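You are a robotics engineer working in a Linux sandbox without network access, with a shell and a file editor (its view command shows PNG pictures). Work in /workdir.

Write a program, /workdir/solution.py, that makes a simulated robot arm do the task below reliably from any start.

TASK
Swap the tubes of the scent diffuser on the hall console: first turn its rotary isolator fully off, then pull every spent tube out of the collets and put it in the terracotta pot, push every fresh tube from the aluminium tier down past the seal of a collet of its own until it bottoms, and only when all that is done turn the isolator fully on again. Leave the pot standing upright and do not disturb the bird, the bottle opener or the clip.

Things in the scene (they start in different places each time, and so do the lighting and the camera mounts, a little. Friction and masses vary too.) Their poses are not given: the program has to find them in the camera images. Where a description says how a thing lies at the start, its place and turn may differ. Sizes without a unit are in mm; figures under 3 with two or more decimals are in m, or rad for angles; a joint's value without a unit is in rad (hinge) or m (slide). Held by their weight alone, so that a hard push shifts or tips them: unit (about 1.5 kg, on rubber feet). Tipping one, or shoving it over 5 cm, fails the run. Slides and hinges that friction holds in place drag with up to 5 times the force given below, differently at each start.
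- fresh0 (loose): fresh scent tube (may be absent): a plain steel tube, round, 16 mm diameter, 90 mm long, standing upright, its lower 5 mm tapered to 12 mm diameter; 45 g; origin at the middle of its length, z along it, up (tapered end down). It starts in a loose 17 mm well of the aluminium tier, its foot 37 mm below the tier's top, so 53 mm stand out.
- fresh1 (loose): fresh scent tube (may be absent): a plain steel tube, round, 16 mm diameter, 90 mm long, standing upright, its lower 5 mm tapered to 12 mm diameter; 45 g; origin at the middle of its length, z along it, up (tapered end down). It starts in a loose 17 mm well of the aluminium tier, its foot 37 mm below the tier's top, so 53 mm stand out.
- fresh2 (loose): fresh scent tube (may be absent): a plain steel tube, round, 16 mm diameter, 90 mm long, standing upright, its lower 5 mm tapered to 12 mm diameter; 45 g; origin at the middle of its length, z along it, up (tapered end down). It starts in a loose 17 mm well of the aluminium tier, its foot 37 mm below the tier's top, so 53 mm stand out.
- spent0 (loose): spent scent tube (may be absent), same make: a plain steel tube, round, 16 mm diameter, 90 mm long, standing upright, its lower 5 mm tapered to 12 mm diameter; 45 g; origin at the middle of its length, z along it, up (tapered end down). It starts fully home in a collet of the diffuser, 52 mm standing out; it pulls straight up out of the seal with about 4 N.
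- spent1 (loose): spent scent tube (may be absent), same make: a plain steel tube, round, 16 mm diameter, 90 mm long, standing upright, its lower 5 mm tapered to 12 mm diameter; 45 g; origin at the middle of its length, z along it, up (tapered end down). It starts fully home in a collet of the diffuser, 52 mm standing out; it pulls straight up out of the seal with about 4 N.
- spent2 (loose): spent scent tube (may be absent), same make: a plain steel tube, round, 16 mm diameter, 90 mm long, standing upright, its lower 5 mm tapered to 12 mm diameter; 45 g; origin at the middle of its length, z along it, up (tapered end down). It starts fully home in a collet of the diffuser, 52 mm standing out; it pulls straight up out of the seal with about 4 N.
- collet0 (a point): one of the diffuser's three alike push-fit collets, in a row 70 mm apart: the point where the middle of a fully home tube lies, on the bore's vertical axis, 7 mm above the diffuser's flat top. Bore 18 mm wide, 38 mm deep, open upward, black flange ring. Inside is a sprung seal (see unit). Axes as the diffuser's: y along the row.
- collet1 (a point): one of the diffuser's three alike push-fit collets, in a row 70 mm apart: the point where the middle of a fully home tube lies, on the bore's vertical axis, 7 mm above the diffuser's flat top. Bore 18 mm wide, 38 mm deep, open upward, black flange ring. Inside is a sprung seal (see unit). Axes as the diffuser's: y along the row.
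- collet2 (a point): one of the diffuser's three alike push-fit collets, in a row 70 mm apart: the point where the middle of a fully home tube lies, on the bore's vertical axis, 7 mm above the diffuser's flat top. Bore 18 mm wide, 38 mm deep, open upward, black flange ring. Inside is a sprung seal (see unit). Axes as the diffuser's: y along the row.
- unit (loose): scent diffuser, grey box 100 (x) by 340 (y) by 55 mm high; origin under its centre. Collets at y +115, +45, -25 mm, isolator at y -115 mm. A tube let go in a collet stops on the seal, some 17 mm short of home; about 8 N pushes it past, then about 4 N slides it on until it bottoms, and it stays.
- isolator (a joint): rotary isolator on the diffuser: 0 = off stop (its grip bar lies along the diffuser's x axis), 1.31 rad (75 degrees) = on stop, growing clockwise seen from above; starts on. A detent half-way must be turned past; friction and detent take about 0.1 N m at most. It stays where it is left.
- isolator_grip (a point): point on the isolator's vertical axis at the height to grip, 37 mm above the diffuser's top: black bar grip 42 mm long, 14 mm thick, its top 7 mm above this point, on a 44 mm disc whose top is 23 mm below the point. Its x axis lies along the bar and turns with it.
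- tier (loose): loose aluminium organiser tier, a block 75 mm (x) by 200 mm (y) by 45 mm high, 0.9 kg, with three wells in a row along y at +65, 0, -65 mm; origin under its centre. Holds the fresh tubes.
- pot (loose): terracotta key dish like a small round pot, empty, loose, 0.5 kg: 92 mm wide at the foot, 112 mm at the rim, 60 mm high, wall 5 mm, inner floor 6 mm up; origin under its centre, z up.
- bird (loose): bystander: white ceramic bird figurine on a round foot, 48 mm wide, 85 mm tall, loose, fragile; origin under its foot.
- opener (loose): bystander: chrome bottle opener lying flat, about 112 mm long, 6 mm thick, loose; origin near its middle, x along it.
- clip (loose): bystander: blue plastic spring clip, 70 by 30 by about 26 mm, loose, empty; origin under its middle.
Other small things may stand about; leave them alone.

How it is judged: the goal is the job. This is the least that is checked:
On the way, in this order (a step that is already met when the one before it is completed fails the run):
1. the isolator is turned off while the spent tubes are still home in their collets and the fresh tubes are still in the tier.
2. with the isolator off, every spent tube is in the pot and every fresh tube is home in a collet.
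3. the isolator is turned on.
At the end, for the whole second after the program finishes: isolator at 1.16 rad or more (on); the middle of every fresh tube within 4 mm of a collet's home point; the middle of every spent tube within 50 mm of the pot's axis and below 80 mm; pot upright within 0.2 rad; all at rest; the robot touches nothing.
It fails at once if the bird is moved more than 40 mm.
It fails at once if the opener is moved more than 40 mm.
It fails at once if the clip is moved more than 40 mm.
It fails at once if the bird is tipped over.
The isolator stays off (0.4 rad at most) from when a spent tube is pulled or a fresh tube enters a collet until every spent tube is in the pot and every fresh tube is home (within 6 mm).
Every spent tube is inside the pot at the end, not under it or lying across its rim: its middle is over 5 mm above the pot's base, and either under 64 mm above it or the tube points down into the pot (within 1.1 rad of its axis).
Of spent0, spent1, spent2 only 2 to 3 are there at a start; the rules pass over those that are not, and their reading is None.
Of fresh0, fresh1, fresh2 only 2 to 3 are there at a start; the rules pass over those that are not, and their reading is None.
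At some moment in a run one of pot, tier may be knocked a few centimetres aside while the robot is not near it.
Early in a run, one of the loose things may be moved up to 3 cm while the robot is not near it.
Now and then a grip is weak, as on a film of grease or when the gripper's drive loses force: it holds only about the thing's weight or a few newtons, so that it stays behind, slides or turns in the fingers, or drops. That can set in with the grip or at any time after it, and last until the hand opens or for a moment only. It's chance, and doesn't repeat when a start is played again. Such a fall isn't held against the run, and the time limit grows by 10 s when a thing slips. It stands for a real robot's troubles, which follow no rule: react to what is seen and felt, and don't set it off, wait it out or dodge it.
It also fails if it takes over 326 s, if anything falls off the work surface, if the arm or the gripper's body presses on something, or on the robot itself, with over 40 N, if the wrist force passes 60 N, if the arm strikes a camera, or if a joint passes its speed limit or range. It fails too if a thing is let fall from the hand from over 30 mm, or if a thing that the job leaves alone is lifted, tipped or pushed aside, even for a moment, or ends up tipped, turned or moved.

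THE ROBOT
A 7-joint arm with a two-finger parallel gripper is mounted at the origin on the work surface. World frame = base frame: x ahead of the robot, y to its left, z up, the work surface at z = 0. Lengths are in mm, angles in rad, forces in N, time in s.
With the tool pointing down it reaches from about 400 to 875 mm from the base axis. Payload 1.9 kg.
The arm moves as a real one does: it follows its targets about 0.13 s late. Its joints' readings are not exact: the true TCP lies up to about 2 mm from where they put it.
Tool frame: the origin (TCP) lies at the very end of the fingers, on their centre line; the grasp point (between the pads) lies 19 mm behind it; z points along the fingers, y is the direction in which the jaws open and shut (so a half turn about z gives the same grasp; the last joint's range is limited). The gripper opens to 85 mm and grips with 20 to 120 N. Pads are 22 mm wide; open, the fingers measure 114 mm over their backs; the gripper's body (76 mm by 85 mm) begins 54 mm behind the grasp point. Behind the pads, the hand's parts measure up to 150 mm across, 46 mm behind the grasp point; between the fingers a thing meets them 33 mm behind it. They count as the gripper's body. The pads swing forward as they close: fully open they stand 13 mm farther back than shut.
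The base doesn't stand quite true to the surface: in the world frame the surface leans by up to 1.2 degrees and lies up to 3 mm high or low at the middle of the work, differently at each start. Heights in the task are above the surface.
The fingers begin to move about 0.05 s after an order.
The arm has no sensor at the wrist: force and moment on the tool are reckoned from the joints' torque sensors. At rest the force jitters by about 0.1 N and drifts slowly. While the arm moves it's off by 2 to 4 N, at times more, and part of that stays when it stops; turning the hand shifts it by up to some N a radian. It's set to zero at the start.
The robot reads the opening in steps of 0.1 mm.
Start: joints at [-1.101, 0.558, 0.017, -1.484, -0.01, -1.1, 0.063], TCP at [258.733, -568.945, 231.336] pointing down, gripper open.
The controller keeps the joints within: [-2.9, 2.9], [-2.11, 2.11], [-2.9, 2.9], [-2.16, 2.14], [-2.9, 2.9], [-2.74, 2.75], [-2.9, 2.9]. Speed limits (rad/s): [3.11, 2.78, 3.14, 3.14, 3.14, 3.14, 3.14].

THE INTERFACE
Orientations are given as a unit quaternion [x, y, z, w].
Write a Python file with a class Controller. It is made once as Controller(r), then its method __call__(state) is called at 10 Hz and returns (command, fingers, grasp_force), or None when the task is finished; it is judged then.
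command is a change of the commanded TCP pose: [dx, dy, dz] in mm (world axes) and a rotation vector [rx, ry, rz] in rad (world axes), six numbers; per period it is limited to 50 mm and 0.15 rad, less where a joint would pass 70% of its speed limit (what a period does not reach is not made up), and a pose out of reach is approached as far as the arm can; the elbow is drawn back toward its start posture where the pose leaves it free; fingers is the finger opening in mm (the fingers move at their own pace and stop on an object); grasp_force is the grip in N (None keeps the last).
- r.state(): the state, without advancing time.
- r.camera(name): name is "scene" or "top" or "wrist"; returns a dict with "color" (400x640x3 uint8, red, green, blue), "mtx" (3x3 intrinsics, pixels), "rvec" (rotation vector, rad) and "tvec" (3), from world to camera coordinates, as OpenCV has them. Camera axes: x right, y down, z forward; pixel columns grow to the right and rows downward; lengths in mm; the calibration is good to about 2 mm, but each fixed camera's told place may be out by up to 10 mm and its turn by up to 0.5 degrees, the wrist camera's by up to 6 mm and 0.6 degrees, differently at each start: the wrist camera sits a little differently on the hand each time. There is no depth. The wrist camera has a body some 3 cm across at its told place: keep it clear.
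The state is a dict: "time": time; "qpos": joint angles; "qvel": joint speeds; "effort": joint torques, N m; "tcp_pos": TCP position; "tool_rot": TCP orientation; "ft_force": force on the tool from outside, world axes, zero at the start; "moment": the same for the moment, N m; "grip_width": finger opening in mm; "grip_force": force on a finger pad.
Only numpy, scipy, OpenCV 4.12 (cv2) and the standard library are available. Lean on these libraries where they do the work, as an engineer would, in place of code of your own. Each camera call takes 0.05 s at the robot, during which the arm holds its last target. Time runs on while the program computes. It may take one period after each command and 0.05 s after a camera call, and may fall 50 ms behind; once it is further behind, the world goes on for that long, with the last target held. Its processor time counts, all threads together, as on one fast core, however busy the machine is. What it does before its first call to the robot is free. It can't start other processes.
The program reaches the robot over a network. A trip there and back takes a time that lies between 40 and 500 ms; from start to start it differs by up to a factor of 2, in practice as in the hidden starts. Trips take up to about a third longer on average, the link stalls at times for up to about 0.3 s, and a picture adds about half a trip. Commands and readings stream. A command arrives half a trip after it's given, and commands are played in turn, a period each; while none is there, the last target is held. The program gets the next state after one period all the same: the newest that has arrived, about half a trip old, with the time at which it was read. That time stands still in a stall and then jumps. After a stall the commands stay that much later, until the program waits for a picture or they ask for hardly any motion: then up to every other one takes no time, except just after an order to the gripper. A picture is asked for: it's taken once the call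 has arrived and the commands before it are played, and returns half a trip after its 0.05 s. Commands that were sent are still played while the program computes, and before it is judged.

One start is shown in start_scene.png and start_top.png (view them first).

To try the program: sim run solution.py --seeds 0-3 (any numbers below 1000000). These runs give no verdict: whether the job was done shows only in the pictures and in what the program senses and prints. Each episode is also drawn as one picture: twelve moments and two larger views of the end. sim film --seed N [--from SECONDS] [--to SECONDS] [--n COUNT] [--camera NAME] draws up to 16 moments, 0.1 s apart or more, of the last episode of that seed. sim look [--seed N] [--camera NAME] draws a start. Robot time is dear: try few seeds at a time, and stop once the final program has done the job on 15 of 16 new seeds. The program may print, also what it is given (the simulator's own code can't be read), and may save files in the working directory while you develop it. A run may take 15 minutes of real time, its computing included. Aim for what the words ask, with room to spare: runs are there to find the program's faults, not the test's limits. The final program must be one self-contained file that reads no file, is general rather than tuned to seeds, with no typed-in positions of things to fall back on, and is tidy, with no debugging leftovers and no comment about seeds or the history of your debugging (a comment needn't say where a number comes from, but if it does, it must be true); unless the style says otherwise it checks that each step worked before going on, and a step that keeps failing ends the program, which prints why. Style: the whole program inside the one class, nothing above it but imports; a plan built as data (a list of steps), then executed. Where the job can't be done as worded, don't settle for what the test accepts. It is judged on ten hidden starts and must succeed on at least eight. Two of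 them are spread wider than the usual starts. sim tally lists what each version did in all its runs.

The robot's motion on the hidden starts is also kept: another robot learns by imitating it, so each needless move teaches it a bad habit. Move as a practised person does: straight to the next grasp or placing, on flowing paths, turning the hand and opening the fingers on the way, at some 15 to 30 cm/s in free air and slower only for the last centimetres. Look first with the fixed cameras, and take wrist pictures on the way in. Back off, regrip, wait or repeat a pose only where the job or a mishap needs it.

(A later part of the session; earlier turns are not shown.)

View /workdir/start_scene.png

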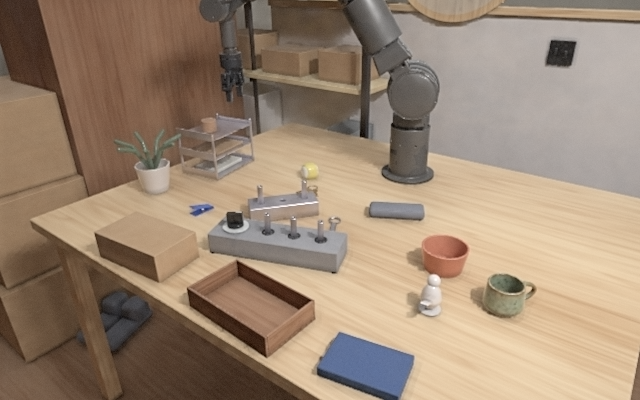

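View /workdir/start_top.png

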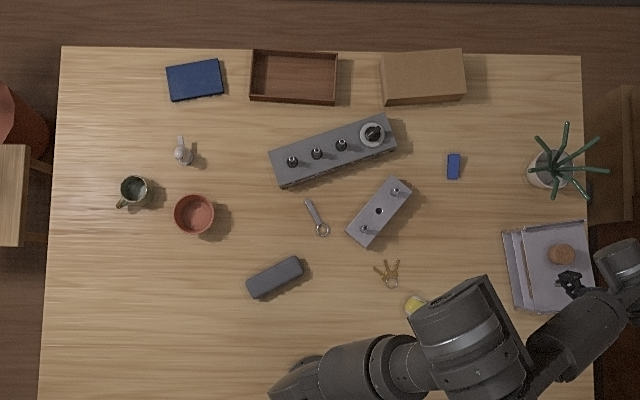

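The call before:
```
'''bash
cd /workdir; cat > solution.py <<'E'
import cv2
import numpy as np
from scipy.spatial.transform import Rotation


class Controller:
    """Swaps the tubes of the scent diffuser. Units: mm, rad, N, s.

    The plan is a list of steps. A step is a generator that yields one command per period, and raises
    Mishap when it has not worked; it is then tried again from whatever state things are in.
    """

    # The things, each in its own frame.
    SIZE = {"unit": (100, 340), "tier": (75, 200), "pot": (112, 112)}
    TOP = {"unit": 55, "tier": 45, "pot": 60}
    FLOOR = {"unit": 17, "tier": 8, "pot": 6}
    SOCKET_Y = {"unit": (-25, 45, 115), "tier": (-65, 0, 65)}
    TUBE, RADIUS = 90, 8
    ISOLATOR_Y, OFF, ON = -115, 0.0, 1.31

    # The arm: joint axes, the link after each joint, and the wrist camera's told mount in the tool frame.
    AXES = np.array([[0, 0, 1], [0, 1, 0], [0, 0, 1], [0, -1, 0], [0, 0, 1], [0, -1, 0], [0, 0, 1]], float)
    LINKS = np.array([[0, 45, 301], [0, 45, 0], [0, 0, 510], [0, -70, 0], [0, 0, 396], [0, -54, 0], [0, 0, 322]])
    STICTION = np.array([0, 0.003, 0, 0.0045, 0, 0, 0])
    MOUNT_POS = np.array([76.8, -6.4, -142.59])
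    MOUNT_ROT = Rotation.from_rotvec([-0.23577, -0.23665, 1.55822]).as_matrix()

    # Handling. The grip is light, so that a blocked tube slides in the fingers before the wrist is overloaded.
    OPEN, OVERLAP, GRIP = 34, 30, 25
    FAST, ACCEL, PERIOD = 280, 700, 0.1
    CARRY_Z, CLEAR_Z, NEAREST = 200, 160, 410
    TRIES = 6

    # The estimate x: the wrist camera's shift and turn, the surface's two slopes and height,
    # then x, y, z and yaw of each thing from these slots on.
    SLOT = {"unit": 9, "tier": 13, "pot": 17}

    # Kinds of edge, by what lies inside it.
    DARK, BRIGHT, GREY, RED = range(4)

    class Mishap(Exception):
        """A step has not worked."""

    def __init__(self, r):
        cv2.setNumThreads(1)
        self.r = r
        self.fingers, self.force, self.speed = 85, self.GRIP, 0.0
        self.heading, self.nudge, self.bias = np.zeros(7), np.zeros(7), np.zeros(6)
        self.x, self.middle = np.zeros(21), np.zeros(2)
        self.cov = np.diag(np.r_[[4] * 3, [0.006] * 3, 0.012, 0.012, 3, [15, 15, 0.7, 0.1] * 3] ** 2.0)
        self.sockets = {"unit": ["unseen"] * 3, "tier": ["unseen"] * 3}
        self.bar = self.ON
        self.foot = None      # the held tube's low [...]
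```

View /workdir/m.png

```text
[6. 2. 0.]
t 0.8490128400000001
[ 671.   -114.     60.81] 1.04
  open (array([570.  ,   0.  ,   7.69]), np.float64(1.5707963267948974)) 0.606553033
     5 (array([ 652.  , -177.  ,   59.82]), np.float64(1.0799999999999998), np.False_) 0.34 [np.float32(2.4496381), np.float32(0.9013248)]
     7 (array([ 656.  , -182.  ,   59.74]), np.float64(1.2799999999999998), np.False_) 0.39 [np.float32(3.3214345), np.float32(0.9090102)]
     10 (array([ 654.  , -180.  ,   59.77]), np.float64(1.1999999999999997), np.False_) 0.35 [np.float32(3.3588424), np.float32(0.75181437)]
     11 (array([ 654.  , -182.  ,   59.74]), np.float64(1.2399999999999998), np.False_) 0.36 [np.float32(2.9112442), np.float32(0.84835756)]
[677.   -42.    61.95] 0.9099999999999997
  open (array([570.  ,   0.  ,   7.69]), np.float64(1.5707963267948974)) 0.46725315899999975
     5 (array([670.  ,  18.  ,  62.89]), np.float64(0.6899999999999997), np.False_) 0.34 [np.float32(1.0804706), np.float32(0.9142224)]
     7 (array([674.  ,  20.  ,  62.92]), np.float64(0.6699999999999997), np.True_) 0.3 [np.float32(0.0040737065), np.float32(0.96786165)]
     10 (array([671.  ,  19.  ,  62.91]), np.float64(0.6699999999999997), np.False_) 0.33 [np.float32(1.2451108), np.float32(0.9400286)]
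     11 (array([672.  ,  20.  ,  62.92]), np.float64(0.6699999999999997), np.False_) 0.32 [np.float32(1.4311945), np.float32(0.9104328)]
[ 374.   -201.      4.65] 0.6499999999999999
  open (array([570.  ,   0.  ,   7.69]), np.float64(1.5707963267948974)) 0.3797901259999996
t 0.8547331890000001
[681.   -35.    62.05] 0.9100000000000001
  open (array([570.  ,   0.  ,   7.69]), np.float64(1.5707963267948974)) 0.5141292399999999
     5 (array([ 686.  , -115.  ,   60.77]), np.float64(1.15), np.False_) 0.37 [np.float32(1.250093), np.float32(1.008667)]
     7 (array([ 688.  , -115.  ,   60.77]), np.float64(1.15), np.False_) 0.38 [np.float32(1.5822338), np.float32(0.19846787)]
     10 (array([ 687.  , -115.  ,   60.77]), np.float64(1.15), np.False_) 0.39 [np.float32(1.6755722), np.float32(0.9067817)]
     11 (array([ 686.  , -115.  ,   60.77]), np.float64(1.15), np.False_) 0.38 [np.float32(0.99663395), np.float32(0.9765183)]
[375.   346.    58.31] 1.9500000000000002
  open (array([446.33, 415.8 ,  14.36]), np.float64(2.320796326794898)) 0.37460970300000085
     9 (array([374.  , 349.  ,  58.35]), np.float64(2.19), np.True_) 0.62 [np.float32(0.9448705), np.float32(1.0399635)]
[447.   220.    56.26] 0.9100000000000001
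  open (array([549.27, 265.33,  11.9 ]), np.float64(2.0207963267948976)) 0.3762127169999996
     9 (array([372. , 251. ,  56.8]), np.float64(0.6700000000000002), np.True_) 0.38 [np.float32(1.9374678), np.float32(3.2459412)]
[4. 4. 0.]
t 0.815089609000001
[767.    60.     7.87] 1.17
  open (array([404.05, 509.16,  15.28]), np.float64(2.6707963267948984)) 0.5824312270000007
     7 (array([757.  ,  64.  ,   8.11]), np.float64(1.1099999999999999), np.True_) 0.75 [np.float32(0.88882965), np.float32(0.9018201)]
[605.   -75.    64.26] -0.9315926535897933
  open (array([404.05, 509.16,  15.28]), np.float64(-0.4707963267948947)) 0.3941090959999993
     5 (array([ 603.  , -140.  ,   63.99]), np.float64(-1.1715926535897934), np.True_) 0.45 [np.float32(0.9329764), np.float32(4.7301555)]
     7 (array([ 607.  , -140.  ,   63.93]), np.float64(-1.1715926535897934), np.True_) 0.4 [np.float32(1.0038798), np.float32(7.2560244)]
     10 (array([ 604.  , -139.  ,   63.98]), np.float64(-1.1715926535897934), np.True_) 0.45 [np.float32(1.0288535), np.float32(6.0476203)]
[614.    -3.    64.55] -0.9315926535897932
  open (array([404.05, 509.16,  15.28]), np.float64(-0.4707963267948947)) 0.45518152400000034
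     5 (array([606.  , -65.  ,  64.37]), np.float64(-0.7915926535897934), np.True_) 0.29 [np.float32(3.199699), np.float32(31.789433)]
     7 (array([607.  , -65.  ,  64.36]), np.float64(-0.6915926535897934), np.True_) 0.29 [np.float32(0.9729569), np.float32(3.0574017)]
     10 (array([607.  , -63.  ,  64.37]), np.float64(-0.7915926535897934), np.False_) 0.29 [np.float32(0.94816965), np.float32(0.64088804)]
t 0.8755986189999998
[615.    -5.    64.52] -0.9315926535897932
  open (array([404.05, 509.16,  15.28]), np.float64(-0.4707963267948947)) 0.503165726999999
     5 (array([606.  , -65.  ,  64.37]), np.float64(-0.7915926535897934), np.True_) 0.29 [np.float32(3.199699), np.float32(31.789433)]
     7 (array([614.  ,   7.  ,  64.68]), np.float64(-0.6915926535897934), np.True_) 0.29 [np.float32(0.9173556), np.float32(2.288781)]
     10 (array([606.  , -63.  ,  64.39]), np.float64(-0.7915926535897934), np.False_) 0.29 [np.float32(0.9548393), np.float32(0.81364435)]
[765.    55.     7.87] 1.04
  open (array([404.05, 509.16,  15.28]), np.float64(-0.4707963267948947)) 0.4816628750000014
     7 (array([757.  ,  64.  ,   8.11]), np.float64(1.1199999999999999), np.True_) 0.75 [np.float32(0.88411415), np.float32(0.90474033)]
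[267.   -53.    13.89] -0.9315926535897932
  open (array([404.05, 509.16,  15.28]), np.float64(-0.4707963267948947)) 0.39113198599999954
     9 None 0.07 None
```

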